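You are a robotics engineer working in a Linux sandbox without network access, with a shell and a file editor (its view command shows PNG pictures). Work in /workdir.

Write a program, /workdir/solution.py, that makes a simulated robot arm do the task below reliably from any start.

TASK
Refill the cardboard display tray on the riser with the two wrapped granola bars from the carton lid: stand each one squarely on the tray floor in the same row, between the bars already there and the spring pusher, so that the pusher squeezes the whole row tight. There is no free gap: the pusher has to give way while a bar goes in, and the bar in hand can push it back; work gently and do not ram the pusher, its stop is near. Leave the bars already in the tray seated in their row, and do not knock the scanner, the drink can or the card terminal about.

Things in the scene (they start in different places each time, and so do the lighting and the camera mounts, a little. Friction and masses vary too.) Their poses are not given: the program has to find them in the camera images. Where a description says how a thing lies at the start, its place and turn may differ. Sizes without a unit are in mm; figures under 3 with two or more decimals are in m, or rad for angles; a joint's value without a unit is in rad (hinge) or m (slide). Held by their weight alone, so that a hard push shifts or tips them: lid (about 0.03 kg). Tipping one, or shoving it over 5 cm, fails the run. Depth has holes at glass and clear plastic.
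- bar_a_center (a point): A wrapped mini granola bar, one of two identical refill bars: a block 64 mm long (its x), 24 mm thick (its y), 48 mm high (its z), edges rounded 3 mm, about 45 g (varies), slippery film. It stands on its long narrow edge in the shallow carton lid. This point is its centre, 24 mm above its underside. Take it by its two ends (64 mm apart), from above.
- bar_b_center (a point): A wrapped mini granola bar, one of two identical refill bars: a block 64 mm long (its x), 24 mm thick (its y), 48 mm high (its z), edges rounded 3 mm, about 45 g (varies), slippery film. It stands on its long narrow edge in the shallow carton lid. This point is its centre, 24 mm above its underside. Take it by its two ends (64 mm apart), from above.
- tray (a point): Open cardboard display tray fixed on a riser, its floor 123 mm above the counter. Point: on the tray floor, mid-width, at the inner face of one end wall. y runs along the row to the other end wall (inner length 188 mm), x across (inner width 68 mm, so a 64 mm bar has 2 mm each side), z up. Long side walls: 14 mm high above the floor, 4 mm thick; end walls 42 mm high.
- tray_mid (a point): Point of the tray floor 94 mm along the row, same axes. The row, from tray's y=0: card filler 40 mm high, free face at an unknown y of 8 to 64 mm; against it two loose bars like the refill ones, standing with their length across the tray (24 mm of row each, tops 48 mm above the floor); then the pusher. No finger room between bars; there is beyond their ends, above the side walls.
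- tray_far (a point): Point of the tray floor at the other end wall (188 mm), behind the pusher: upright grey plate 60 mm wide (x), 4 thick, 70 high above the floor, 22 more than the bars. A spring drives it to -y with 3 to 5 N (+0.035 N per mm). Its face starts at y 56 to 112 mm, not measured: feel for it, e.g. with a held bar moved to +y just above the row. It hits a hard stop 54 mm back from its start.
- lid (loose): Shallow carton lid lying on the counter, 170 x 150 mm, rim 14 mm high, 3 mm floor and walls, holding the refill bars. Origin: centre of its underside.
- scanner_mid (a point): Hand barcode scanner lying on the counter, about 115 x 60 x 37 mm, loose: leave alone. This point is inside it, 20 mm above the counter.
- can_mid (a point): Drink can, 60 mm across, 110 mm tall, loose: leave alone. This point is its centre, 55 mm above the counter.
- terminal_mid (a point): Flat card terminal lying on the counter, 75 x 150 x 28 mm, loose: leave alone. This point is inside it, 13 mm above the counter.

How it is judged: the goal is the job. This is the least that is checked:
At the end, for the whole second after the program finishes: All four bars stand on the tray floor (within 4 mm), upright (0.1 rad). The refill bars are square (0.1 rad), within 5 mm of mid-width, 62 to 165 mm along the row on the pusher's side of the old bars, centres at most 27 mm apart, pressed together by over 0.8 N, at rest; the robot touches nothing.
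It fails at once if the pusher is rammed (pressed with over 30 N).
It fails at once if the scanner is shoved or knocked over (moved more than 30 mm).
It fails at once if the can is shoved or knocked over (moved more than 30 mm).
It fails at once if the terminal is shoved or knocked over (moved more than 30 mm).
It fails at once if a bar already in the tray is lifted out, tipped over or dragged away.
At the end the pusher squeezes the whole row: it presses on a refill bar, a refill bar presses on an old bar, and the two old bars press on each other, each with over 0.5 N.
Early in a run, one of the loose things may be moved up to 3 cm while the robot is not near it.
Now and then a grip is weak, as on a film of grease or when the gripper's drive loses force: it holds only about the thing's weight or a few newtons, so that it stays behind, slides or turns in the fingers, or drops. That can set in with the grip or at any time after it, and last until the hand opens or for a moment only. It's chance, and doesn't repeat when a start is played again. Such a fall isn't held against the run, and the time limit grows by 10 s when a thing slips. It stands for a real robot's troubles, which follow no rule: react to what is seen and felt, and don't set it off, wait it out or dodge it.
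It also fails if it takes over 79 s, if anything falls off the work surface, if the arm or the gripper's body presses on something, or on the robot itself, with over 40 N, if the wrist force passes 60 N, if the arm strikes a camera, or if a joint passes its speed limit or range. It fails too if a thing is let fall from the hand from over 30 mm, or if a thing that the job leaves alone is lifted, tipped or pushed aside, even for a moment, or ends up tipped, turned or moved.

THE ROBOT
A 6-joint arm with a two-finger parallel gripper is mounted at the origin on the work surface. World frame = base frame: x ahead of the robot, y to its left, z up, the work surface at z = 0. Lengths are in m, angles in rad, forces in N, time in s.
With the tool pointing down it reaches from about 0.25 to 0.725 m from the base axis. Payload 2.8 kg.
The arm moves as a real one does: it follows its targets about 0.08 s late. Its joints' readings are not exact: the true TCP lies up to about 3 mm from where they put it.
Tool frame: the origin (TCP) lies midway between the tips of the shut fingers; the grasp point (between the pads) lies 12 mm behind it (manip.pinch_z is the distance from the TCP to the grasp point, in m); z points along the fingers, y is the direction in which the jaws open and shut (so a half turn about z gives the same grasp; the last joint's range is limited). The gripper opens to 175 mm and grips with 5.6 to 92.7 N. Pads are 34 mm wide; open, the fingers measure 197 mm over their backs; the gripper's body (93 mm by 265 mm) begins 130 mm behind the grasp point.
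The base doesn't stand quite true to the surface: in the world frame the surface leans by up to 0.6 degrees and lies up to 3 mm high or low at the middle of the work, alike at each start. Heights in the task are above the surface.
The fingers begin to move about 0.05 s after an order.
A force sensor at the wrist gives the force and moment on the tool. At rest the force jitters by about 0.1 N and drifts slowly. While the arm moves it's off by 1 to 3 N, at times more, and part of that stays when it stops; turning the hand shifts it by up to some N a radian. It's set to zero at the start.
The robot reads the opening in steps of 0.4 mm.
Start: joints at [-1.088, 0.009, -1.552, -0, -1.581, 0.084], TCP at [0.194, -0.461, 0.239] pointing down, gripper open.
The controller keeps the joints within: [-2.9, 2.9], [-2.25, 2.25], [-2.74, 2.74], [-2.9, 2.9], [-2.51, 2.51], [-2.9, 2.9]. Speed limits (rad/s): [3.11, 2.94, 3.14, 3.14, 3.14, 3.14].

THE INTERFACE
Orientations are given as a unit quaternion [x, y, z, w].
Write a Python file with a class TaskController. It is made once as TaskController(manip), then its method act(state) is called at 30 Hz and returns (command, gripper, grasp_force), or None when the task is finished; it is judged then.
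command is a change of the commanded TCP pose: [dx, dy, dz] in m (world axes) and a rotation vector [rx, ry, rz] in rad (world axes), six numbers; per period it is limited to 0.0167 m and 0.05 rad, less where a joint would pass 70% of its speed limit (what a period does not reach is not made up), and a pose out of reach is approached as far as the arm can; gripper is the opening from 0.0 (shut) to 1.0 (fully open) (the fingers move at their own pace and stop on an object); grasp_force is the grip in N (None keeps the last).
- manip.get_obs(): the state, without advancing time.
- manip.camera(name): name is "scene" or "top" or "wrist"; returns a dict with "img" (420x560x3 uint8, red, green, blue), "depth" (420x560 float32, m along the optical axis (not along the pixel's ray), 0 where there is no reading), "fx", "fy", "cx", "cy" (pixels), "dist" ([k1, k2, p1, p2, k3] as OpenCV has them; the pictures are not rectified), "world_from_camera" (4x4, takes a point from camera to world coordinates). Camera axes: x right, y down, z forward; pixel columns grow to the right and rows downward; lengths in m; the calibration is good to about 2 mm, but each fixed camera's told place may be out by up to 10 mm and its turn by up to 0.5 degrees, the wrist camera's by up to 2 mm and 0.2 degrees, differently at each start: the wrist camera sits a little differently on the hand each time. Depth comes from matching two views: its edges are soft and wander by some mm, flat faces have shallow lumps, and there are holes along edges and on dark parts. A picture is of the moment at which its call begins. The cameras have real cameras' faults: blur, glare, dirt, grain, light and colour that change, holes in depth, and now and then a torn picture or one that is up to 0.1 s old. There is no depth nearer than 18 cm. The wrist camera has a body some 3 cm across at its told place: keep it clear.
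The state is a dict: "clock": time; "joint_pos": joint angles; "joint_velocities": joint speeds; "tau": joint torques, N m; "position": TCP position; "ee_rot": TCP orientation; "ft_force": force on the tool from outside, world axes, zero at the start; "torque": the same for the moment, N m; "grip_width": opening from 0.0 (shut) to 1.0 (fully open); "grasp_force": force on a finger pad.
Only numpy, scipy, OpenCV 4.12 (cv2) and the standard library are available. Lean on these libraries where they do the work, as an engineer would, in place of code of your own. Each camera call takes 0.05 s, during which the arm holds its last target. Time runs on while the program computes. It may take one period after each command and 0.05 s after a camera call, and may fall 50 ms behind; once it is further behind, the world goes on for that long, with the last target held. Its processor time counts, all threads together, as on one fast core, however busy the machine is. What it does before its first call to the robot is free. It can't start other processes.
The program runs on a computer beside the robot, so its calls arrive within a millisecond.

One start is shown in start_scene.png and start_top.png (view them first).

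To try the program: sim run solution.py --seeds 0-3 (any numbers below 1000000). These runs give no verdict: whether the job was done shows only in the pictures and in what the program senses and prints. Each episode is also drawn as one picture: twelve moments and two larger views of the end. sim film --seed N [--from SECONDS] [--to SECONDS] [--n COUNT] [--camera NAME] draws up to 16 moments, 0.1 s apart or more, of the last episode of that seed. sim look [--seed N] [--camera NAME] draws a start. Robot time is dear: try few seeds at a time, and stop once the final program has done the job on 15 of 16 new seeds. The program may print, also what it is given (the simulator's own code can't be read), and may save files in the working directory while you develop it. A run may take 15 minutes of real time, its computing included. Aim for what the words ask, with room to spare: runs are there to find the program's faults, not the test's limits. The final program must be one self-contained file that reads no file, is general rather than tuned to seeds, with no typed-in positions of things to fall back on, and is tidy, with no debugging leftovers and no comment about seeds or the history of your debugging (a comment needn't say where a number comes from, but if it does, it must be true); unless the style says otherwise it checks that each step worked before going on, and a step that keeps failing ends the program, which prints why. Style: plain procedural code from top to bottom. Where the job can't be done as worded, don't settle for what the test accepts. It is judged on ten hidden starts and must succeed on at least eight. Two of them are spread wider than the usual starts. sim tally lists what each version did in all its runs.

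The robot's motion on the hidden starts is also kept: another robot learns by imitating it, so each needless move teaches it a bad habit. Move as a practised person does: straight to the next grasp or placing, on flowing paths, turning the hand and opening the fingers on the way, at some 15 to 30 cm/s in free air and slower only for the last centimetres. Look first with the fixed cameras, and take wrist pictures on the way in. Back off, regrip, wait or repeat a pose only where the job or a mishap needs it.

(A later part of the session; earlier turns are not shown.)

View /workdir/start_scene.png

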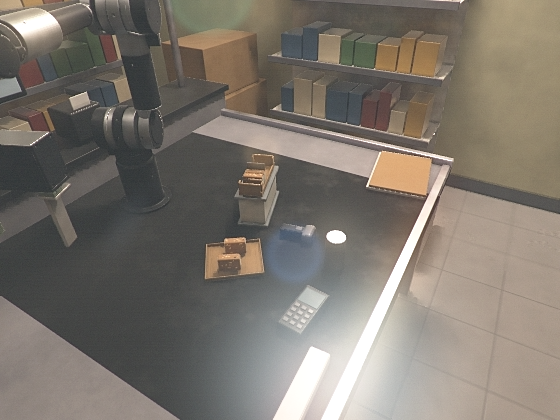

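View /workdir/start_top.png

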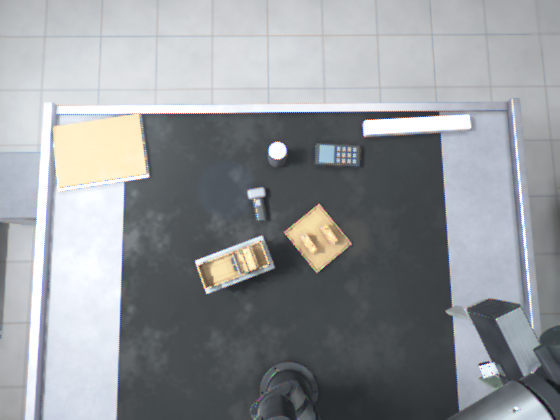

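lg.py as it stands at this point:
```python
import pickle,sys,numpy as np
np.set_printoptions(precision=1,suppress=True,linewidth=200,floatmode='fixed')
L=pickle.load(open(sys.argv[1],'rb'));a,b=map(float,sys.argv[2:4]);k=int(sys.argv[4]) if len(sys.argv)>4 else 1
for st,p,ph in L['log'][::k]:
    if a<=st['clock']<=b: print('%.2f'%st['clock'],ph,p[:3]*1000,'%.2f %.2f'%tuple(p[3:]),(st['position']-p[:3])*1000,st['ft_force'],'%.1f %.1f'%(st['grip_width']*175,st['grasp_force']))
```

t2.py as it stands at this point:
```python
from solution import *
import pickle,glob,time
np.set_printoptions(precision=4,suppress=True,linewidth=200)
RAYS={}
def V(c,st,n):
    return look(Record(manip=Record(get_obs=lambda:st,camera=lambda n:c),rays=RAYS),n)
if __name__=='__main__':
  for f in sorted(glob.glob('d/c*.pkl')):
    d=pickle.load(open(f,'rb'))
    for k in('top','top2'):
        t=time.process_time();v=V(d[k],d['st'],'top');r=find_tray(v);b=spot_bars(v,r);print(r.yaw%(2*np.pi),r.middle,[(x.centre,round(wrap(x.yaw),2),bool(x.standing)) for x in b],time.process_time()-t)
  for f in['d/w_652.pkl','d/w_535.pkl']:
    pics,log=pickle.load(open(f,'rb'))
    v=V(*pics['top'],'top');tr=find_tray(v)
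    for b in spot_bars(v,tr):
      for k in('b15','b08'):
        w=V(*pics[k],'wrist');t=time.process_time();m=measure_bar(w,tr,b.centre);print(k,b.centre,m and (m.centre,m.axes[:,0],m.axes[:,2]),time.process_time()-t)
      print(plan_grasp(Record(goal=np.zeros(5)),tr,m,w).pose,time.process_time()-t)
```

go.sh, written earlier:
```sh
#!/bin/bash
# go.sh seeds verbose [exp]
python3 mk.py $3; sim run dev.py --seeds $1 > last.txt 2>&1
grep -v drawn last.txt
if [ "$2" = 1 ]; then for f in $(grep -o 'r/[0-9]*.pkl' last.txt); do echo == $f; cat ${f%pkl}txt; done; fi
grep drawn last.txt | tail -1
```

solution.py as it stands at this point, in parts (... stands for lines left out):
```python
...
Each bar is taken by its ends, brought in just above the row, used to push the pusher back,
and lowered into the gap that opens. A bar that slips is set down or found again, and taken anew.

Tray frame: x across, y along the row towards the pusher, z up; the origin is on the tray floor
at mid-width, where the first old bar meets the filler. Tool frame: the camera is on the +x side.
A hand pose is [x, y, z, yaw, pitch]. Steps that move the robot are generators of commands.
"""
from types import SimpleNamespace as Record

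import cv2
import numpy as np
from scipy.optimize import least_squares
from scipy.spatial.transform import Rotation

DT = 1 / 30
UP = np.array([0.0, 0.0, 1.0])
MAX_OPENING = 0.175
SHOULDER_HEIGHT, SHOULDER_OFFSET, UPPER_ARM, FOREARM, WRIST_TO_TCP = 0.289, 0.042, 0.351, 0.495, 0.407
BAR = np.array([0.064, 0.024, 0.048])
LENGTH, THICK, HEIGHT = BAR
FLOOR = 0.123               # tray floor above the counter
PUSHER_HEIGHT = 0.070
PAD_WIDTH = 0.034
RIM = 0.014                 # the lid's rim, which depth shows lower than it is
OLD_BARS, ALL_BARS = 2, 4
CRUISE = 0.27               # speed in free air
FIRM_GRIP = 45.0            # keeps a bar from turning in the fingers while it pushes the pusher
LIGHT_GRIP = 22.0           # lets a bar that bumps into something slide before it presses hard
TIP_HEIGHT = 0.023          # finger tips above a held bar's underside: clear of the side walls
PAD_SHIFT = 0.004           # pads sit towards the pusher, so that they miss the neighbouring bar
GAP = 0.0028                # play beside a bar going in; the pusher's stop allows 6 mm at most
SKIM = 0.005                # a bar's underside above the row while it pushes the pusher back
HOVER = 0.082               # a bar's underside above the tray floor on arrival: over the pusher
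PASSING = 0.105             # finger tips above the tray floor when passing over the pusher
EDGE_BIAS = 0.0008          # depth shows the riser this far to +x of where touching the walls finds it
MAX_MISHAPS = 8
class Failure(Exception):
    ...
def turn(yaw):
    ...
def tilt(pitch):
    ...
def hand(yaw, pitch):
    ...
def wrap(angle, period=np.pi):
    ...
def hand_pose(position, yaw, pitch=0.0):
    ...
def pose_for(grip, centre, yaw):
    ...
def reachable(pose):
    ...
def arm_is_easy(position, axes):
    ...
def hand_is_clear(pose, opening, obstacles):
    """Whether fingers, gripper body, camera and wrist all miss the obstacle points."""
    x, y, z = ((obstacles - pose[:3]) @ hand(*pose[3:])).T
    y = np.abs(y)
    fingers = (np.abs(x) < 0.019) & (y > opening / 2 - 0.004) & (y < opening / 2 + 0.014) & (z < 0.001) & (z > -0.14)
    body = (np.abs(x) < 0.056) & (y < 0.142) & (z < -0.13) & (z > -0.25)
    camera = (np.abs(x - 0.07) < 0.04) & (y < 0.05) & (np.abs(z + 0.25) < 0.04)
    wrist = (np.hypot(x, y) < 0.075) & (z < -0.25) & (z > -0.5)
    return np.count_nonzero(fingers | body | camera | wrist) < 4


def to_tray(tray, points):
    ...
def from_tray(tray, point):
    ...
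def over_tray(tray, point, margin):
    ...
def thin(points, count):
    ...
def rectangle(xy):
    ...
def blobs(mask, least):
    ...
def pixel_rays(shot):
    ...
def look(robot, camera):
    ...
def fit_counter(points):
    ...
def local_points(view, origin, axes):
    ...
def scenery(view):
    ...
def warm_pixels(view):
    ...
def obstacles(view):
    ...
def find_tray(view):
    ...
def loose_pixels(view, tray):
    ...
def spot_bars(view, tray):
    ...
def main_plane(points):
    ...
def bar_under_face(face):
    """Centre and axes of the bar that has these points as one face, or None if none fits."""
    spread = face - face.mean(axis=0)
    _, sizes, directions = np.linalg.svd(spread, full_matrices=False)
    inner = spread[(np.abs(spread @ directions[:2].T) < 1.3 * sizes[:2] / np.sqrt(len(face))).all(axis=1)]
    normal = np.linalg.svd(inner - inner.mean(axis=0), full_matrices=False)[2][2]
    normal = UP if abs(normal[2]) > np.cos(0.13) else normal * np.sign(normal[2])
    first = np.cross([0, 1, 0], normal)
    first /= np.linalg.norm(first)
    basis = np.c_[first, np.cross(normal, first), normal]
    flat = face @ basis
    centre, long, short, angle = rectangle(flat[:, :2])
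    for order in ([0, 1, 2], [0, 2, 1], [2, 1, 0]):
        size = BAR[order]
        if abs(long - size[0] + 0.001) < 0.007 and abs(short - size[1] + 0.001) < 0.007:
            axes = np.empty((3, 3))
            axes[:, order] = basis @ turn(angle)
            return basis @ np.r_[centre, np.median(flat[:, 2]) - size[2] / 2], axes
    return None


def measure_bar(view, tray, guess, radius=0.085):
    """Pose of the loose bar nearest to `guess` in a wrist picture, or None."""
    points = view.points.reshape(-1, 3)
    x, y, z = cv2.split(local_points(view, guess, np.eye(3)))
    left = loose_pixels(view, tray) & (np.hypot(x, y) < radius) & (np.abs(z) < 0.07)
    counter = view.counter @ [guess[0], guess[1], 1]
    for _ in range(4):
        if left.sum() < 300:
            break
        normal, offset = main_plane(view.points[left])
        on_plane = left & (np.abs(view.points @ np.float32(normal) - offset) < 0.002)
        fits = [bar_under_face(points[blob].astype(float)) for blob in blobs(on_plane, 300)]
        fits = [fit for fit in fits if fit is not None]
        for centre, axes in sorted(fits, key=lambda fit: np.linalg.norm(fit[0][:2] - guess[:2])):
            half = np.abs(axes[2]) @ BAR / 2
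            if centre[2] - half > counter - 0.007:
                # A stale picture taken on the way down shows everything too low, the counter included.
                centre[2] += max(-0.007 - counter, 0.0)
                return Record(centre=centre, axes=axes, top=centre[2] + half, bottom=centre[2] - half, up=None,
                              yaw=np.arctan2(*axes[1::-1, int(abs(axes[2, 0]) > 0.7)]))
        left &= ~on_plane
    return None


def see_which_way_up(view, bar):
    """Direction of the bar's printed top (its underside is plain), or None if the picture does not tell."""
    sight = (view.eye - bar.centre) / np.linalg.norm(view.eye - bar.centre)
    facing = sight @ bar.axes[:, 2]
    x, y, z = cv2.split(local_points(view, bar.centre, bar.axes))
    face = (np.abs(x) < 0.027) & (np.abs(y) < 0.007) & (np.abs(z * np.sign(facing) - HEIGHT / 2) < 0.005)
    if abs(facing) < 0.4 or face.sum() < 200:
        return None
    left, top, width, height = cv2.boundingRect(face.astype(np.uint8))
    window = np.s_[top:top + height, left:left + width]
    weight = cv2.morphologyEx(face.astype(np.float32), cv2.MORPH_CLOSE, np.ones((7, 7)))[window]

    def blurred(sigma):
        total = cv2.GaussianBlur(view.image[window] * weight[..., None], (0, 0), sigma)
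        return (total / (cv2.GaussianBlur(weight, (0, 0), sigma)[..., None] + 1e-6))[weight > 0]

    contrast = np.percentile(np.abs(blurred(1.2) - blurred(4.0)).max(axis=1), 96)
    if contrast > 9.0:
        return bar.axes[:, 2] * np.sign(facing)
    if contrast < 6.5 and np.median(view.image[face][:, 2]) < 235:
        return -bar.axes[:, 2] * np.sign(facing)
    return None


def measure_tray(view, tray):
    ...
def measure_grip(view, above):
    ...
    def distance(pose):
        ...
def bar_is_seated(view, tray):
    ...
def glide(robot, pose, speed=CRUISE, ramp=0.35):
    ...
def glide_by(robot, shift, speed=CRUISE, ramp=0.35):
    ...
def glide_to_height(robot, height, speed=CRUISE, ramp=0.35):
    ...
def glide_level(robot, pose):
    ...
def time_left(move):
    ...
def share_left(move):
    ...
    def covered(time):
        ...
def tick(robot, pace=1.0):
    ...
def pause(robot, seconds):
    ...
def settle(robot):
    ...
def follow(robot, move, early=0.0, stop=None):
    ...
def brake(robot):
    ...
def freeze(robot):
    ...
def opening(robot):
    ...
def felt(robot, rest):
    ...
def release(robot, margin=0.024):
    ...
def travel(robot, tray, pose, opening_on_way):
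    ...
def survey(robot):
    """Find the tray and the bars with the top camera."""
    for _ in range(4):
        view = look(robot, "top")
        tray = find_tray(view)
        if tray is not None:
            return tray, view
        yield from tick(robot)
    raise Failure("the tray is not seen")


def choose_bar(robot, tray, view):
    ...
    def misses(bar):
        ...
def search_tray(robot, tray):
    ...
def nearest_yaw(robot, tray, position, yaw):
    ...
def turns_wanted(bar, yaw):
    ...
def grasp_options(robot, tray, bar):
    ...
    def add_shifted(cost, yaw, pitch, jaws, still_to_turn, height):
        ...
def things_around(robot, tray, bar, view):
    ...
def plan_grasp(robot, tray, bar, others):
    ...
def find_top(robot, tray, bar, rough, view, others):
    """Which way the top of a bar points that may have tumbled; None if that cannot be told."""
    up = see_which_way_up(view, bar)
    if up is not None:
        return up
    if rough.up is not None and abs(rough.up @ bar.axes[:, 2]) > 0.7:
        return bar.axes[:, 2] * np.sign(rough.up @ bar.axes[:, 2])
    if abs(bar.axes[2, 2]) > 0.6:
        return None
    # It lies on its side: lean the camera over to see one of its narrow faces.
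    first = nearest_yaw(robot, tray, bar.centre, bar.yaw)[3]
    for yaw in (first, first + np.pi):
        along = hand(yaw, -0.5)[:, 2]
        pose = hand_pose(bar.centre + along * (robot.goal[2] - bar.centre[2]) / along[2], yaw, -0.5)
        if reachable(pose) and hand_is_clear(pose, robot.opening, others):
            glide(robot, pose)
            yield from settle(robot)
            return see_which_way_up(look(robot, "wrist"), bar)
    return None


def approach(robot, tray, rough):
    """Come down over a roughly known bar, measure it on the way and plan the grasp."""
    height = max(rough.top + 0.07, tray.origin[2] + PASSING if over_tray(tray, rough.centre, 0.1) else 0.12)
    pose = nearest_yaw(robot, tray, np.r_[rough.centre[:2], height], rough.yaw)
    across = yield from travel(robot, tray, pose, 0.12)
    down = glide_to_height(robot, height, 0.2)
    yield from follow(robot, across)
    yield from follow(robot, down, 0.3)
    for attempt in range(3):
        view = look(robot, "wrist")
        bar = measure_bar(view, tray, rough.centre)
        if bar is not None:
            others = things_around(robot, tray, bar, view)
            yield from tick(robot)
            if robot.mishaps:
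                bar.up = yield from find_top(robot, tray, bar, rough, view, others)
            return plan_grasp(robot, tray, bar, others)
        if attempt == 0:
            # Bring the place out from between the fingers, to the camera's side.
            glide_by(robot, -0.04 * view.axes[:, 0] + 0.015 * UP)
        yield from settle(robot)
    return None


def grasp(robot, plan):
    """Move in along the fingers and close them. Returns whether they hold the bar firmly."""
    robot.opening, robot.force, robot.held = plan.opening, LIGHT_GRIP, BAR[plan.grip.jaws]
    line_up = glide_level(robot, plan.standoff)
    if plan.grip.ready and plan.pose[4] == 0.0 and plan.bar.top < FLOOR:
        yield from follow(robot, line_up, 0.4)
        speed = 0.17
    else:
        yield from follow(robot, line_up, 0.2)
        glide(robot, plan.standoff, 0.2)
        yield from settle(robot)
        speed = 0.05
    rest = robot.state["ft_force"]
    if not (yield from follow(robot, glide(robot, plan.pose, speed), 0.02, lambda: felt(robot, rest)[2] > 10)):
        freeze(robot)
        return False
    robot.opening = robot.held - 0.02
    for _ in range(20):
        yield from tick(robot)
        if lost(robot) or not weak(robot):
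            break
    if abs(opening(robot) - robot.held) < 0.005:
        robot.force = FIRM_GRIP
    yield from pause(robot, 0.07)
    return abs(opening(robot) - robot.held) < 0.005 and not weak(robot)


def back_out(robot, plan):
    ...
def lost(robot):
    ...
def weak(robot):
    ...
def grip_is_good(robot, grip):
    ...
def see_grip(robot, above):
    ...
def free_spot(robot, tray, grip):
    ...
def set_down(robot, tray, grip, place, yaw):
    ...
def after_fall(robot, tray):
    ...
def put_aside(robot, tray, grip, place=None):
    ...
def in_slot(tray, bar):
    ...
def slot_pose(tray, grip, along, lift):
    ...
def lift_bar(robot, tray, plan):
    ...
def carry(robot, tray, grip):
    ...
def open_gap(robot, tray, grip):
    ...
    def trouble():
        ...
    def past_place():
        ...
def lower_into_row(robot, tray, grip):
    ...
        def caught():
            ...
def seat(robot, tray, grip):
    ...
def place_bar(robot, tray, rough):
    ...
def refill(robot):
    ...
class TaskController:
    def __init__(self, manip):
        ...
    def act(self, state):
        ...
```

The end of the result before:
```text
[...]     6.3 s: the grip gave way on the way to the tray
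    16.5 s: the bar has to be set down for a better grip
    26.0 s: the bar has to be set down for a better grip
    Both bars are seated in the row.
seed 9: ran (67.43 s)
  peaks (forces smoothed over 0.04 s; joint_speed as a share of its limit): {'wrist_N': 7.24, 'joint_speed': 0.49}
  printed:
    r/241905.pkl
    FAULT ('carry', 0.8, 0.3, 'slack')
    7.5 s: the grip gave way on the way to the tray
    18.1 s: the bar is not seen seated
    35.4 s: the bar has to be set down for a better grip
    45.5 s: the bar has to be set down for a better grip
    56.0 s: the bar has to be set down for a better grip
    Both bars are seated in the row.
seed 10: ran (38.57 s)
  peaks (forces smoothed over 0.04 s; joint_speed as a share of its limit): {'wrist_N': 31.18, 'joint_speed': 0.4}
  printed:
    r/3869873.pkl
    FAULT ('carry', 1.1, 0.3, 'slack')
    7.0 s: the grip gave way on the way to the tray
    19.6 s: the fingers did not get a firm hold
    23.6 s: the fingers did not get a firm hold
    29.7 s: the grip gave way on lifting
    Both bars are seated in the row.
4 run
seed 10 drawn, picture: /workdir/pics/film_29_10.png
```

```bash
cd /workdir; F='measure_tray|> |lower_into|find_tray'; awk '$1>5 && $1<17' r/6173771.txt | grep -vE "$F" | cut -c1-180;echo; awk '$1>12&&$1<60' r/241905.txt | grep -vE "$F" | cut -c1-180;echo;  awk '$1>5 && $1<32' r/3869873.txt | grep -vE "$F" | cut -c1-180; python3 - <<'E'
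import cv2,numpy as np
cv2.imwrite('pics/a.png',np.vstack([np.hstack([cv2.imread('pics/film_29_%d.png'%k)[675:,:600] for k in ks]) for ks in((7,8),(9,10))]))
E
```

View /workdir/pics/a.png

```text
5.72 < carry None F [ 0.1 -0.3 -0.3]
6.75 bar_is_seated False  0ms
6.75 measure_bar {centre=[0.5891 0.0753 0.152 ] top=0.1839 bottom=0.12 yaw=2.938}  15ms
6.75 < search_tray {centre=[0.5891 0.0753 0.152 ] top=0.1839 bottom=0.12 yaw=2.938} F [ 0.2 -0.6  0.3]
6.75 < after_fall {centre=[0.5891 0.0753 0.152 ] top=0.1839 bottom=0.12 yaw=2.938} F [ 0.2 -0.6  0.3]
7.73 measure_bar {centre=[0.5879 0.0749 0.1528] top=0.1847 bottom=0.1209 yaw=2.9723}  12ms
7.82 see_which_way_up None  1ms
7.82 plan_grasp {pose=[ 0.5886  0.0789  0.1519 -0.1693 -0.026 ] grip={ready=1.0 jaws=0.0 pitch=0.0 centre=[ 0.004  0.    -0.001]} opening=0.09}  7ms
7.82 < approach  F [ 0.6  0.  -0.1]
10.28 < grasp True F [ 0.2 -3.2 -0.1]
10.58 measure_grip None  7ms
10.67 measure_grip None  11ms
11.05 measure_grip {centre=[ 0.0041 -0.0012 -0.0014] pitch=0.036}  7ms
11.05 < lift_bar {centre=[ 0.0041 -0.0012 -0.0014] pitch=0.036} False F [-0.2  0.2 -1. ]
13.80 < set_down {centre=[0.6009 0.1229 0.195 ] top=0.219 yaw=-0.1751} F [ 0.9 -0.7  0.2]
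14.47 measure_bar {centre=[0.6003 0.1225 0.1926] top=0.2166 bottom=0.1686 yaw=2.9775}  19ms
14.55 see_which_way_up [0. 0. 1.]  1ms
14.55 plan_grasp {pose=[ 0.6009  0.1264  0.1916 -0.1641 -0.    ] grip={ready=1.0 jaws=0.0 pitch=0.0 centre=[ 0.004  0.    -0.001] up=[ 0.  0. -1.]} opening=0.09}  8ms
14.55 < approach  F [ 0.2  0.1 -0.1]
16.95 < grasp True F [-0.  -0.3 -0.6]

13.73 measure_grip {centre=[ 0.0031 -0.0002 -0.0013] pitch=0.0}  7ms
13.73 < carry {centre=[ 0.0031 -0.0002 -0.0013] pitch=0.0} F [ 0.5 -1.2 -1. ]
15.15 measure_grip {centre=[ 0.0033 -0.0003 -0.0012] pitch=0.0}  8ms
15.15 < open_gap {centre=[ 0.0033 -0.0003 -0.0012] pitch=0.0} True F [ 0.3 -4.3 -0.8]
17.17 bar_is_seated False  4ms
18.08 bar_is_seated False  0ms
18.08 measure_bar {centre=[0.6264 0.1762 0.1477] top=0.1717 bottom=0.1237 yaw=0.1963}  11ms
18.08 < search_tray {centre=[0.6264 0.1762 0.1477] top=0.1717 bottom=0.1237 yaw=0.1963} F [-0.2 -0.4 -0.1]
18.67 measure_bar {centre=[0.6261 0.1764 0.1478] top=0.1718 bottom=0.1238 yaw=0.2032}  12ms
18.75 see_which_way_up [0. 0. 1.]  0ms
18.75 plan_grasp {pose=[ 0.6253  0.1803  0.1468  0.2032 -0.    ] grip={ready=1.0 jaws=0.0 pitch=0.0 centre=[ 0.004 -0.    -0.001] up=[ 0.  0. -1.]} opening=0.09}  7ms
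18.75 < approach  F [-0.4 -0.4 -0.1]
21.12 < grasp True F [-0.9 -0.7 -0.5]
22.48 bar_is_seated True  0ms
22.48 spot_bars ['{centre=[ 0.6348 -0.0567  0.0002] top=0.0242 yaw=3.0982 standing=0.0}']  11ms
23.85 measure_bar {centre=[ 0.627  -0.0543  0.0085] top=0.0205 bottom=-0.0035 yaw=0.1567}  19ms
23.93 see_which_way_up None  0ms
25.10 see_which_way_up None  0ms
25.10 plan_grasp {pose=[ 0.6266 -0.0514  0.0087  0.1567 -0.5   ] grip={ready=0.0 jaws=0.0 pitch=-1.0708 centre=[ 0.0026 -0.     -0.0012]} opening=0.09}  7ms
25.10 < approach  F [-0.7  0.1  0.2]
28.72 < grasp True F [-0.4 -0.3  0.3]
30.52 < free_spot [ 0.2724 -0.1863 -0.0019] -0.20000000000000018 F [-0.5 -0.4 -0.6]
35.38 < set_down {centre=[ 0.2724 -0.1863  0.0221] top=0.0461 yaw=-0.2} F [ 0.1 -0.1 -0.3]
37.45 measure_bar {centre=[ 0.2745 -0.1877  0.0213] top=0.0453 bottom=-0.0027 yaw=2.9618}  8ms
37.53 see_which_way_up [-0. -0. -1.]  1ms
37.53 plan_grasp {pose=[ 0.275  -0.1848  0.0161 -0.1797 -0.5   ] grip={ready=0.0 jaws=0.0 pitch=-1.0708 centre=[ 0.     0.    -0.006] up=[0.4794 0.     0.8776]} opening=0.09}  3ms
37.53 < approach  F [-0.2 -0.7 -0.8]
40.77 < grasp True F [-0.5 -0.6 -0.2]
41.40 < free_spot [ 0.2524 -0.2126 -0.0008] -0.30000000000000004 F [-0.3 -0.3 -0.4]
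45.47 < set_down {centre=[ 0.2524 -0.2126  0.0112] top=0.0232 yaw=-0.3 up=[-0.2955 -0.9553 -0.    ]} F [ 0.5  0.3 -0.1]
47.53 measure_bar {centre=[ 0.2573 -0.21    0.0095] top=0.0215 bottom=-0.0025 yaw=2.8337}  12ms
47.62 see_which_way_up None  0ms
47.62 plan_grasp {pose=[ 0.2581 -0.2072  0.0097 -0.3079 -0.5   ] grip={ready=0.0 jaws=0.0 pitch=-1.0708 centre=[ 0.0026  0.     -0.0012] up=[ 0.8776 -0.     -0.4794]} opening=0.09}
47.62 < approach  F [-0.7 -0.7  0.1]
50.88 < grasp True F [-0.8 -0.2 -0.4]
51.52 < free_spot [ 0.2051 -0.2585 -0.0007] -0.5000000000000001 F [-0.  -0.4 -0.5]
56.02 < set_down {centre=[ 0.2051 -0.2585  0.0233] top=0.0473 yaw=-0.5 up=[ 0. -0.  1.]} F [ 0.5 -0.  -0. ]
58.08 measure_bar {centre=[ 0.2098 -0.2567  0.0218] top=0.0458 bottom=-0.0022 yaw=2.6537}  12ms
58.17 see_which_way_up [0. 0. 1.]  0ms
58.17 plan_grasp {pose=[ 0.2116 -0.2532  0.0208 -0.4879 -0.    ] grip={ready=1.0 jaws=0.0 pitch=0.0 centre=[ 0.004  0.    -0.001] up=[ 0.  0. -1.]} opening=0.09}  8ms
58.17 < approach  F [-0.5 -0.7 -0.1]
59.37 < grasp True F [-0.3 -0.3 -1. ]
59.67 measure_grip {centre=[ 0.0039 -0.0003 -0.0007] pitch=0.0}  7ms
59.92 < lift_bar {centre=[ 0.0039 -0.0003 -0.0007] pitch=0.0} True F [ 0.7 -0.2 -1.5]

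5.35 < carry None F [ 0.8  2.4 -0.1]
6.72 bar_is_seated False  2ms
6.72 measure_bar None  14ms
6.87 bar_is_seated False  0ms
6.87 measure_bar None  19ms
7.02 < search_tray None F [-0.   0.1  0. ]
7.02 < after_fall None F [-0.   0.1  0. ]
7.02 spot_bars ['{centre=[ 0.5122 -0.2637  0.0248] top=0.0488 yaw=2.4402 standing=1.0}', '{centre=[ 0.5229 -0.0248  0.0206] top=0.0446 yaw=3.116 standing=0.0}']  11ms
9.57 measure_bar {centre=[ 0.5159 -0.2611  0.0228] top=0.0468 bottom=-0.0012 yaw=2.5259}  15ms
9.65 see_which_way_up [0. 0. 1.]  2ms
9.65 plan_grasp {pose=[ 0.5182 -0.2578  0.0218 -0.6157 -0.    ] grip={ready=1.0 jaws=0.0 pitch=0.0 centre=[ 0.004 -0.    -0.001] up=[ 0.  0. -1.]} opening=0.09}  4ms
9.65 < approach  F [-1.1  1.7 -2.9]
10.85 < grasp True F [ 0.3  0.2 -0.1]
11.15 measure_grip {centre=[ 0.0032 -0.0024 -0.0014] pitch=0.0}  8ms
11.40 < lift_bar {centre=[ 0.0032 -0.0024 -0.0014] pitch=0.0} True F [-0.1  0.9 -0.9]
13.37 measure_grip {centre=[ 0.0033 -0.0024 -0.0016] pitch=0.0}  7ms
13.37 < carry {centre=[ 0.0033 -0.0024 -0.0016] pitch=0.0} F [-0.1  0.3 -1. ]
14.85 measure_grip {centre=[ 0.0033 -0.0024 -0.0015] pitch=0.0}  3ms
14.85 < open_gap {centre=[ 0.0033 -0.0024 -0.0015] pitch=0.0} True F [-0.  -3.8 -0.7]
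16.87 bar_is_seated True  3ms
16.87 spot_bars ['{centre=[ 0.5236 -0.0263  0.0231] top=0.0471 yaw=3.0882 standing=1.0}']  12ms
18.37 measure_bar {centre=[ 0.5268 -0.0223  0.0186] top=0.0426 bottom=-0.0054 yaw=0.0117}  15ms
18.45 see_which_way_up None  1ms
18.45 plan_grasp {pose=[ 0.5267 -0.0183  0.0176  0.0117  0.    ] grip={ready=1.0 jaws=0.0 pitch=0.0 centre=[ 0.004 -0.    -0.001]} opening=0.09}  4ms
18.45 < approach  F [-2.2 -0.2 -2.6]
19.28 < grasp False F [-0.6 -1.4 61.4]
20.08 measure_bar {centre=[0.5028 0.0269 0.0177] top=0.0297 bottom=0.0057 yaw=0.0366}  15ms
20.17 see_which_way_up None  0ms
21.33 see_which_way_up None  0ms
21.33 plan_grasp {pose=[ 0.5027  0.0298  0.0178  0.0366 -0.5   ] grip={ready=0.0 jaws=0.0 pitch=-1.0708 centre=[ 0.0026 -0.     -0.0012]} opening=0.09}  4ms
21.33 < approach  F [-0.1 -0.1  0.4]
23.35 < grasp False F [-0.1 -8.7 17.4]
25.28 measure_bar {centre=[ 0.5263 -0.0221  0.0185] top=0.0425 bottom=-0.0055 yaw=0.0077}  19ms
25.37 see_which_way_up None  0ms
25.37 plan_grasp {pose=[ 0.5263 -0.0181  0.0175  0.0077  0.    ] grip={ready=1.0 jaws=0.0 pitch=0.0 centre=[ 0.004 -0.    -0.001]} opening=0.09}  7ms
25.37 < approach  F [ 0.1 -0.2  0.2]
27.30 < grasp True F [ 0.  -0.5  0.4]
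27.80 measure_grip {centre=[ 0.0034 -0.0024  0.0012] pitch=0.0}  4ms
27.80 < lift_bar {centre=[ 0.0034 -0.0024  0.0012] pitch=0.0} False F [0.5 0.2 1.5]
29.72 < set_down {centre=[ 0.5263 -0.0221  0.0185] top=0.0425 yaw=0.0077} F [-0.8 -0.9 -1.5]
30.22 measure_bar {centre=[ 0.5277 -0.0209  0.0187] top=0.0427 bottom=-0.0053 yaw=0.0573}  8ms
30.30 see_which_way_up None  1ms
30.30 plan_grasp {pose=[ 0.5274 -0.0169  0.0177  0.0573  0.    ] grip={ready=1.0 jaws=0.0 pitch=0.0 centre=[ 0.004  0.    -0.001]} opening=0.09}  3ms
30.30 < approach  F [-0.2 -0.3 -1. ]
31.50 < grasp True F [-0.3 -0.4 -0.1]
31.80 measure_grip {centre=[ 0.004  -0.0026 -0.0017] pitch=0.0}  4ms
```

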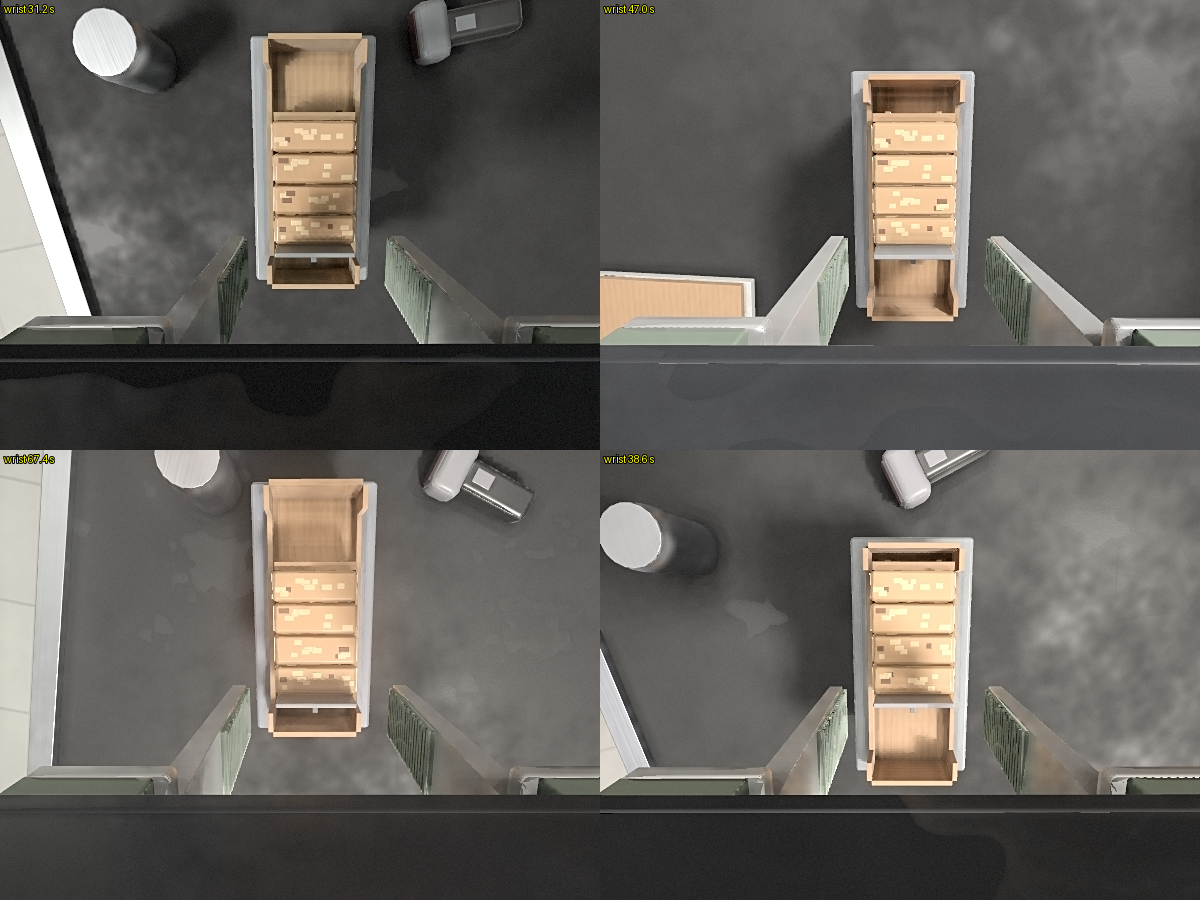

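```bash
cd /workdir; python3 lg.py r/241905.pkl 15.6 16.8 1 | cut -c1-110;python3 lg.py r/3869873.pkl 18.9 19.5 1 | cut -c1-110; cat > v4.py <<'E'
from t2 import *
import sys
o=[]
for a in sys.argv[1:]:
    f,T=a.split(':');L=pickle.load(open('r/%s.pkl'%f,'rb'))
    n,c,st=min([p for p in L['pics'] if p[0]=='wrist'],key=lambda p:abs(p[2]['clock']-float(T)))
    v=V(c,st,n);z=cv2.applyColorMap(np.clip(np.nan_to_num(v.height)/.1*255,0,255).astype(np.uint8),cv2.COLORMAP_TURBO)
    o.append(np.vstack([c['img'][:340,:,::-1],z[:340]]))
cv2.imwrite('pics/a.png',np.hstack(o))
E
python3 v4.py 3869873:18.37 3869873:20.08 241905:25.1
```

View /workdir/pics/a.png

```text
15.60 lower_into_row [624.5 180.2 181.7] 0.19 0.00 [-1.1 -0.1  7.4] [ 0.5 -4.3  1.3] 63.9 45.0
15.63 lower_into_row [624.5 180.2 179.4] 0.19 0.00 [-1.0 -0.1  7.7] [ 0.5 -4.6  1.4] 63.9 45.0
15.67 lower_into_row [624.5 180.2 177.0] 0.19 0.00 [-1.0 -0.1  7.8] [ 0.4 -3.8  0.5] 63.9 45.0
15.70 lower_into_row [624.5 180.2 174.7] 0.19 0.00 [-0.8 -0.0  8.0] [ 0.5 -4.7  0.0] 63.9 45.0
15.73 lower_into_row [624.5 180.2 172.4] 0.19 0.00 [-0.7  0.0  8.2] [ 0.7 -4.2  0.6] 63.9 45.0
15.77 lower_into_row [624.5 180.2 170.0] 0.19 0.00 [-0.6  0.0  8.5] [-0.2 -4.7  1.0] 63.9 45.0
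15.80 lower_into_row [624.5 180.2 167.7] 0.19 0.00 [-0.4  0.1  8.9] [ 0.3 -4.7  0.6] 63.9 45.0
15.83 lower_into_row [624.5 180.2 165.4] 0.19 0.00 [-0.2  0.2  9.2] [ 0.2 -4.4  1.1] 63.9 45.0
15.87 lower_into_row [624.5 180.2 163.0] 0.19 0.00 [-0.0  0.2  9.6] [ 0.3 -4.5  0.3] 63.9 22.0
15.90 lower_into_row [624.5 180.2 160.7] 0.19 0.00 [0.2 0.1 9.9] [ 0.6 -4.9  0.4] 63.9 22.0
15.93 lower_into_row [624.5 180.2 158.4] 0.19 0.00 [ 0.3 -0.0 10.0] [ 0.6 -4.3  0.5] 63.9 22.0
15.97 lower_into_row [624.5 180.2 156.1] 0.19 0.00 [ 0.4 -0.1  9.8] [ 0.1 -4.1  0.3] 63.9 22.0
16.00 lower_into_row [624.5 180.2 154.1] 0.19 0.00 [ 0.4 -0.2  9.3] [ 0.3 -3.7  0.5] 63.9 22.0
16.03 lower_into_row [624.5 180.2 152.4] 0.19 0.00 [ 0.4 -0.4  8.4] [ 0.1 -4.9  0.1] 63.9 22.0
16.07 lower_into_row [624.5 180.2 151.0] 0.19 0.00 [ 0.3 -0.4  7.3] [-0.3 -1.6  0.0] 63.9 16.6
16.10 lower_into_row [624.6 180.1 149.7] 0.19 0.00 [ 0.2 -0.3  6.2] [0.3 0.9 0.0] 63.9 5.3
16.13 lower_into_row [624.6 180.0 148.6] 0.19 0.00 [ 0.2 -0.2  5.4] [ 0.6  0.6 -0.9] 63.9 1.7
16.17 lower_into_row [624.6 179.9 147.5] 0.19 0.00 [ 0.1 -0.1  4.7] [-0.2  0.7  0.4] 63.9 22.0
16.20 lower_into_row [624.6 179.8 146.5] 0.19 0.00 [-0.1  0.1  4.3] [-0.7  0.1  0.9] 63.9 22.0
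16.23 lower_into_row [624.7 179.6 145.5] 0.19 0.00 [-0.1  0.2  4.1] [-0.0 -0.1  0.5] 63.9 22.0
16.27 lower_into_row [624.7 179.4 144.5] 0.19 0.00 [-0.1  0.4  4.0] [-0.1  0.1  1.3] 63.9 22.0
16.30 lower_into_row [624.7 179.3 143.6] 0.19 0.00 [-0.1  0.5  3.9] [-0.8  0.9  1.4] 63.9 22.0
16.33 lower_into_row [624.7 179.2 142.9] 0.19 0.00 [-0.1  0.6  3.7] [-0.6  1.5  1.5] 63.9 22.0
16.37 lower_into_row [624.8 179.1 142.5] 0.19 0.00 [-0.0  0.7  3.2] [-0.6  2.7  1.8] 63.9 22.0
16.40 lower_into_row [624.8 179.1 142.3] 0.19 0.00 [-0.0  0.7  2.5] [-0.6  4.2  2.0] 63.9 22.0
16.43 lower_into_row [624.8 179.1 142.2] 0.19 0.00 [-0.1  0.8  1.7] [-1.3  5.0  1.8] 63.9 22.0
16.47 lower_into_row [624.8 179.1 142.2] 0.19 0.00 [-0.1  0.7  1.2] [-0.9  6.1  1.9] 63.9 22.0
16.50 lower_into_row [624.8 179.1 142.2] 0.19 0.00 [-0.1  0.7  0.8] [-1.4  6.2  2.0] 63.9 22.0
16.53 lower_into_row [624.8 179.1 142.2] 0.19 0.00 [-0.1  0.7  0.7] [-1.5  6.4  2.1] 63.9 22.0
16.57 lower_into_row [624.8 179.1 142.2] 0.19 0.00 [-0.1  0.7  0.7] [-1.5  6.3  2.3] 63.9 22.0
16.60 lower_into_row [624.8 179.1 142.2] 0.19 0.00 [-0.1  0.5  0.6] [-0.4 -2.4  0.2] 65.0 0.0
16.63 lower_into_row [624.8 179.1 142.2] 0.19 0.00 [-0.1  0.3  0.6] [-0.6 -0.5  0.0] 69.3 0.0
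16.67 lower_into_row [624.8 179.1 142.3] 0.19 0.00 [-0.1  0.2  0.4] [-0.4 -0.2 -0.4] 75.8 0.0
16.70 lower_into_row [624.8 179.1 142.8] 0.19 0.00 [-0.1  0.0 -0.2] [-0.1 -0.2 -0.4] 82.0 0.0
16.73 lower_into_row [624.8 179.1 144.2] 0.19 0.00 [-0.1 -0.1 -1.6] [-0.3 -0.4 -0.2] 84.9 0.0
16.77 lower_into_row [624.8 179.1 146.6] 0.19 0.00 [-0.1 -0.1 -4.0] [-0.3 -0.5 -0.3] 86.7 0.0
16.80 lower_into_row [624.8 179.1 150.2] 0.19 0.00 [-0.0 -0.2 -7.6] [-0.3 -0.4 -0.0] 87.4 0.0
18.92 grasp [526.7 -18.3  64.8] 0.01 0.00 [ 0.5  0.2 19.2] [-0.9 -0.1 -0.1] 89.9 0.0
18.95 grasp [526.7 -18.3  59.1] 0.01 0.00 [ 0.4  0.2 19.1] [ 0.1 -0.2  0.5] 89.9 0.0
18.98 grasp [526.7 -18.3  53.4] 0.01 0.00 [ 0.2  0.2 19.0] [ 0.5 -0.4 -0.5] 89.9 0.0
19.02 grasp [526.7 -18.3  47.7] 0.01 0.00 [ 0.2  0.2 19.0] [ 0.1  0.8 -0.9] 89.9 0.0
19.05 grasp [526.7 -18.3  42.1] 0.01 0.00 [ 0.2  0.2 19.0] [-0.0  1.4  0.1] 89.9 0.0
19.08 grasp [526.7 -18.3  36.7] 0.01 0.00 [ 0.2  0.2 18.7] [-0.2  1.1 -0.3] 89.9 0.0
19.12 grasp [526.7 -18.3  31.8] 0.01 0.00 [ 0.2  0.2 18.0] [-0.8 -0.2 -0.7] 89.9 0.0
19.15 grasp [526.7 -18.3  27.5] 0.01 0.00 [ 0.1  0.2 16.6] [-0.6  0.7 -1.1] 89.9 0.0
19.18 grasp [526.7 -18.3  24.0] 0.01 0.00 [ 0.1  0.2 14.7] [-1.1  0.6 -1.4] 89.9 0.0
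19.22 grasp [526.7 -18.3  21.3] 0.01 0.00 [-0.1  0.2 12.2] [-0.4 -1.0 -1.7] 89.9 0.0
19.25 grasp [526.7 -18.3  19.4] 0.01 0.00 [-0.4  0.2  9.4] [ 0.5 -0.4 -1.1] 89.9 0.0
19.28 grasp [526.3 -18.4  26.0] 0.01 0.00 [0.0 0.0 0.0] [-0.6 -1.4 61.4] 89.9 30.8
19.32 grasp [526.3 -18.4  26.1] 0.01 0.00 [ 0.3 -0.0 -2.9] [-1.5 -1.6 -2.6] 89.9 0.5
19.35 grasp [526.3 -18.4  26.8] 0.01 0.00 [-0.2 -0.0 -5.0] [-2.7 -0.4 -6.5] 89.9 0.3
19.38 grasp [526.3 -18.4  28.5] 0.01 0.00 [-0.2 -0.0 -6.4] [ 1.4 -0.6  0.2] 89.9 0.1
19.42 grasp [526.3 -18.4  31.6] 0.01 0.00 [-0.4 -0.0 -8.8] [ 0.6 -0.3  0.2] 89.9 0.1
19.45 grasp [526.3 -18.4  35.9] 0.01 0.00 [ -1.0  -0.1 -12.2] [ 0.8 -0.3 -1.2] 89.9 0.2
19.48 grasp [526.3 -18.4  41.2] 0.01 0.00 [ -1.7  -0.1 -15.9] [ 0.2 -0.5 -1.5] 89.9 0.2
```

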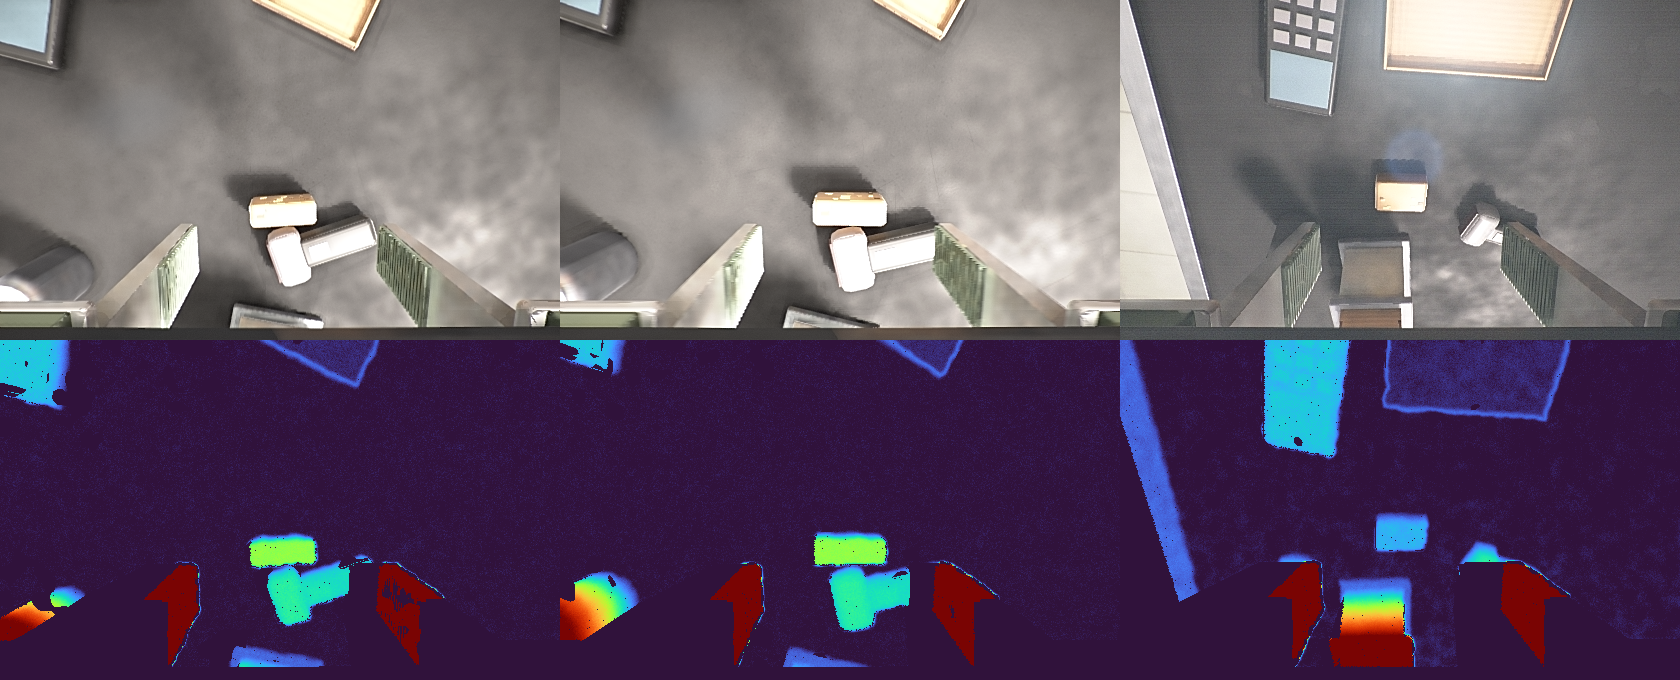

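```bash
cd /workdir; python3 - <<'E'
s=open('solution.py').read()
def rep(a,b):
    global s
    assert s.count(a)==1,(s.count(a),a)
    s=s.replace(a,b)
rep('''    centre, long, short, angle = rectangle(flat[:, :2])
''','''    centre, long, short, angle = rectangle(flat[:, :2])
    cells = np.histogram2d(*((flat[:, :2] - centre) @ turn(angle)[:2, :2]).T, bins=(6, 4))[0]
    if np.count_nonzero(cells < 0.15 * cells.mean()) > 3:
        return None     # the points do not fill the rectangle
''')
rep(s[s.index("    for _ in range(4):\n        if left.sum()"):s.index("def see_which")],'''    found = []
    for _ in range(4):
        if left.sum() < 300 or any(np.linalg.norm(bar.centre[:2] - guess[:2]) < 0.025 for bar in found):
            break
        normal, offset = main_plane(view.points[left])
        on_plane = left & (np.abs(view.points @ np.float32(normal) - offset) < 0.002)
        left &= ~on_plane
        for centre, axes in filter(None, (bar_under_face(points[blob].astype(float)) for blob in blobs(on_plane, 300))):
            half = np.abs(axes[2]) @ BAR / 2
            if centre[2] - half > counter - 0.007:
                # A stale picture taken on the way down shows everything too low, the counter included.
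                centre[2] += max(-0.007 - counter, 0.0)
                found.append(Record(centre=centre, axes=axes, top=centre[2] + half, bottom=centre[2] - half, up=None,
                                    yaw=np.arctan2(*axes[1::-1, int(abs(axes[2, 0]) > 0.7)])))
    return min(found, key=lambda bar: np.linalg.norm(bar.centre[:2] - guess[:2]), default=None)


''')
rep("radius=0.085","radius=0.095")
rep('''    across = yield from travel(robot, tray, pose, 0.12)
''','''    if robot.mishaps:
        # It may lie among other things: see them from where the fingers cast no shadow in the depth.
        pose[:3] -= 0.04 * hand(*pose[3:])[:, 0]
    across = yield from travel(robot, tray, pose, 0.12)
''')
rep("glide_by(robot, -0.04 * view.axes[:, 0] + 0.015 * UP)","glide_by(robot, -0.035 * view.axes[:, 0] + 0.015 * UP)")
rep('''    if plan.grip.ready and plan.pose[4] == 0.0 and plan.bar.top < FLOOR:
        yield from follow(robot, line_up, 0.4)
        speed = 0.17
''','''    if plan.grip.ready and plan.pose[4] == 0.0 and plan.bar.top < FLOOR:
        yield from follow(robot, line_up, 0.4)
        speed = 0.1 if robot.mishaps else 0.17
''')
rep("(np.abs(x) < 0.019)","(np.abs(x) < 0.020)")
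rep('''    for yaw in (first, first + np.pi):
        along = hand(yaw, -0.5)[:, 2]
        pose = hand_pose(bar.centre + along * (robot.goal[2] - bar.centre[2]) / along[2], yaw, -0.5)
        if reachable(pose) and hand_is_clear(pose, robot.opening, others):
            glide(robot, pose)
''','''    for yaw, height in product((first, first + np.pi), (bar.centre[2] + 0.06, robot.goal[2])):
        along = hand(yaw, -0.5)[:, 2]
        pose = hand_pose(bar.centre + along * (height - bar.centre[2]) / along[2], yaw, -0.5)
        way_in = np.linspace(pose, np.r_[pose[:2], robot.goal[2], pose[3:]], 3)
        if all(reachable(step) and hand_is_clear(step, robot.opening, others) for step in way_in):
            yield from follow(robot, glide_level(robot, pose), 0.3)
            glide(robot, pose)
''')
rep('''            return see_which_way_up(look(robot, "wrist"), bar)
''','''            return see_which_way_up(look(robot, "wrist"), bar)
''')
rep("from types import","from itertools import product\nfrom types import")
rep("face.sum() < 200","face.sum() < 120")
rep('''    contrast = np.percentile(np.abs(blurred(1.2) - blurred(4.0)).max(axis=1), 96)
    if contrast > 9.0:''','''    colour = np.median(view.image[face], axis=0)
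    contrast = np.percentile(np.abs(blurred(1.2) - blurred(4.0)).max(axis=1), 96) / colour.max()
    if contrast > 0.04:''')
rep("contrast < 6.5 and np.median(view.image[face][:, 2]) < 235","contrast < 0.03 and colour.min() < 235")
open('solution.py','w').write(s)
E
sed 's/^    if contrast > 0.04:/    print("   c %.3f"%contrast,colour,face.sum(),round(facing,2));cv2.imwrite("pics\/f_%d_%.3f.png"%(facing*10,contrast),cv2.resize(view.image[window][...,::-1],(240,80)))\n&/' solution.py > s2.py
cat > t7.py <<'E'
import t2,s2
from t2 import *
for f in sorted(glob.glob('r/*.pkl')):
    try: L=pickle.load(open(f,'rb'))
    except Exception: continue
    if len(L['pics'])<5: continue
    n,c,st=L['pics'][0];v=V(c,st,n);tr=find_tray(v);b=None
    for n,c,st in L['pics']:
        if n!='wrist' or st['grip_width']<.6: continue
        v=V(c,st,n)
        if v.axes[2,2]>-.95 and b: print(f,'peek',s2.see_which_way_up(v,b));continue
        b=measure_bar(v,tr,np.r_[st['position'][:2],max(.024,st['position'][2]-.12)])
        if b is None: print(f,st['clock'],'none');continue
        s2.see_which_way_up(v,b)
E
python3 t7.py | grep -v "^   c 0.[1-9]" ; python3 - <<'E'
import cv2,glob,numpy as np,os
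fs=sorted(glob.glob('pics/f_*.png'),key=lambda f:float(f.split('_')[2][:-4]));t=[]
for f in fs:
    i=cv2.imread(f);cv2.putText(i,f[7:-4],(2,14),0,.5,(255,0,0),2);t.append(i);os.remove(f)
while len(t)%7:t.append(t[0]*0)
cv2.imwrite('pics/a.png',np.vstack([np.hstack(t[i:i+7]) for i in range(0,len(t),7)]))
E
```

View /workdir/pics/a.png

```text
   c 0.007 [255. 251. 208.] 780 0.98
   c 0.075 [255. 252. 224.] 953 0.98
   c 0.094 [255. 246. 194.] 794 0.98
   c 0.002 [255. 255. 255.] 795 0.98
   c 0.017 [255. 255. 255.] 828 0.98
   c 0.070 [255. 247. 213.] 874 0.97
   c 0.070 [255. 247. 215.] 838 0.98
   c 0.091 [255. 243. 197.] 807 0.98
   c 0.095 [255. 251. 198.] 814 0.98
   c 0.088 [255. 238. 180.] 780 0.98
   c 0.059 [252. 234. 202.] 958 0.98
   c 0.011 [255. 239. 181.] 799 0.98
   c 0.008 [255. 242. 186.] 993 0.98
r/221275728.pkl 6.95 none
r/221275728.pkl 7.1 none
r/221275728.pkl 17.0333 none
   c 0.030 [255. 255. 253.] 859 0.98
   c 0.098 [253. 244. 213.] 829 0.98
r/221277440.pkl 6.4167 none
r/221277440.pkl 6.5667 none
   c 0.079 [251. 242. 219.] 792 0.98
   c 0.008 [249. 234. 185.] 1010 0.97
   c 0.010 [255. 243. 198.] 995 0.98
   c 0.011 [255. 243. 198.] 915 0.98
   c 0.069 [209. 192. 188.] 975 0.99
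r/241905.pkl 7.1833 none
r/241905.pkl 7.3333 none
r/241905.pkl 23.85 none
r/241905.pkl 25.1 none
   c 0.009 [255. 250. 213.] 997 0.98
   c 0.082 [255. 244. 203.] 985 0.97
   c 0.072 [255. 255. 225.] 786 0.98
r/3869873.pkl 6.7167 none
r/3869873.pkl 6.8667 none
   c 0.070 [255. 254. 215.] 775 0.98
   c 0.022 [255. 255. 254.] 770 0.98
   c 0.010 [255. 255. 255.] 931 0.98
   c 0.041 [255. 255. 249.] 882 0.83
r/3869873.pkl peek [0. 0. 1.]
   c 0.033 [255. 255. 253.] 620 1.0
r/3869873.pkl 30.2167 none
   c 0.098 [253. 244. 213.] 829 0.98
r/6173771.pkl 6.75 none
   c 0.033 [255. 255. 246.] 838 0.96
   c 0.064 [254. 248. 228.] 814 0.98
```

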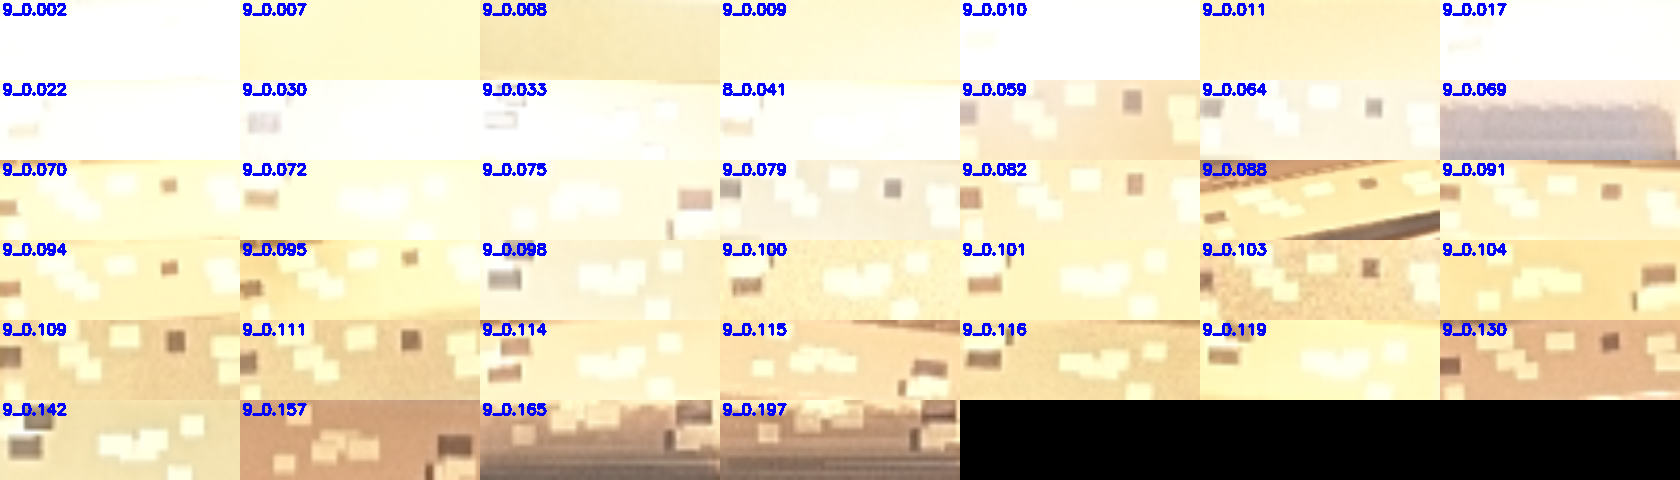

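```bash
cd /workdir; python3 - <<'E'
s=open('solution.py').read()
def rep(a,b):
    global s
    assert s.count(a)==1,(s.count(a),a)
    s=s.replace(a,b)
rep('''    if np.count_nonzero(cells < 0.15 * cells.mean()) > 3:
        return None     # the points do not fill the rectangle
''','''    if short > 1.5 * THICK and np.count_nonzero(cells < 0.15 * cells.mean()) > 2:
        return None     # something else with the outline of a bar's broad side
''')
open('solution.py','w').write(s)
E
(cat e_drop.py; echo "FAULTS=[('open_gap',1.0,9,'low')]") > e1.py; ./go.sh 11 0 e1.py
(cat e_drop.py; echo "FAULTS=[('open_gap',1.05,.25,'slack')]") > e1.py; ./go.sh 12-13 0 e1.py
(cat e_drop.py; echo "FAULTS=[('lower_into_row',.4,.5,'slack')]") > e1.py; ./go.sh 14 0 e1.py
(cat e_drop.py; echo "FAULTS=[('lower_into_row',.55,9,'low')]") > e1.py; ./go.sh 15 0 e1.py
```

```text
seed 11: ran (28.35 s)
  peaks (forces smoothed over 0.04 s; joint_speed as a share of its limit): {'wrist_N': 9.22, 'joint_speed': 0.39}
  printed:
    r/15332544.pkl
    FAULT ('open_gap', 1.0, 9, 'low')
    9.4 s: the pusher was not pushed back
    Both bars are seated in the row.
1 run
seed 11 drawn, picture: /workdir/pics/film_30_11.png
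seed 12: ran (59.73 s)
  peaks (forces smoothed over 0.04 s; joint_speed as a share of its limit): {'wrist_N': 11.46, 'joint_speed': 0.72}
  printed:
    r/810018.pkl
    FAULT ('open_gap', 1.05, 0.25, 'slack')
    9.5 s: the pusher was not pushed back
    11.2 s: no bar that can be gripped is seen there
    35.1 s: the bar has to be set down for a better grip
    43.7 s: the grip gave way on lifting
    52.8 s: the bar is not seen seated
    Both bars are seated in the row.
seed 13: ran (31.75 s, 0.05 s of it while the program computed)
  peaks (forces smoothed over 0.04 s; joint_speed as a share of its limit): {'wrist_N': 5.44, 'joint_speed': 0.35}
  printed:
    r/7146236.pkl
    FAULT ('open_gap', 1.05, 0.25, 'slack')
    9.7 s: the pusher was not pushed back
    19.5 s: no bar that can be gripped is seen there
    Both bars are seated in the row.
2 run
seed 13 drawn, picture: /workdir/pics/film_32_13.png
seed 14: ran (41.9 s)
  peaks (forces smoothed over 0.04 s; joint_speed as a share of its limit): {'wrist_N': 23.54, 'joint_speed': 0.29}
  printed:
    r/14150325.pkl
    FAULT ('lower_into_row', 0.4, 0.5, 'slack')
    10.1 s: the bar is not seen seated
    16.4 s: the bar is not seen seated
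    32.7 s: the bar is not seen seated
    Both bars are seated in the row.
1 run
seed 14 drawn, picture: /workdir/pics/film_33_14.png
seed 15: ran (22.67 s)
  peaks (forces smoothed over 0.04 s; joint_speed as a share of its limit): {'wrist_N': 5.42, 'joint_speed': 0.26}
  printed:
    r/12763033.pkl
    FAULT ('lower_into_row', 0.55, 9, 'low')
    Both bars are seated in the row.
1 run
seed 15 drawn, picture: /workdir/pics/film_34_15.png
```

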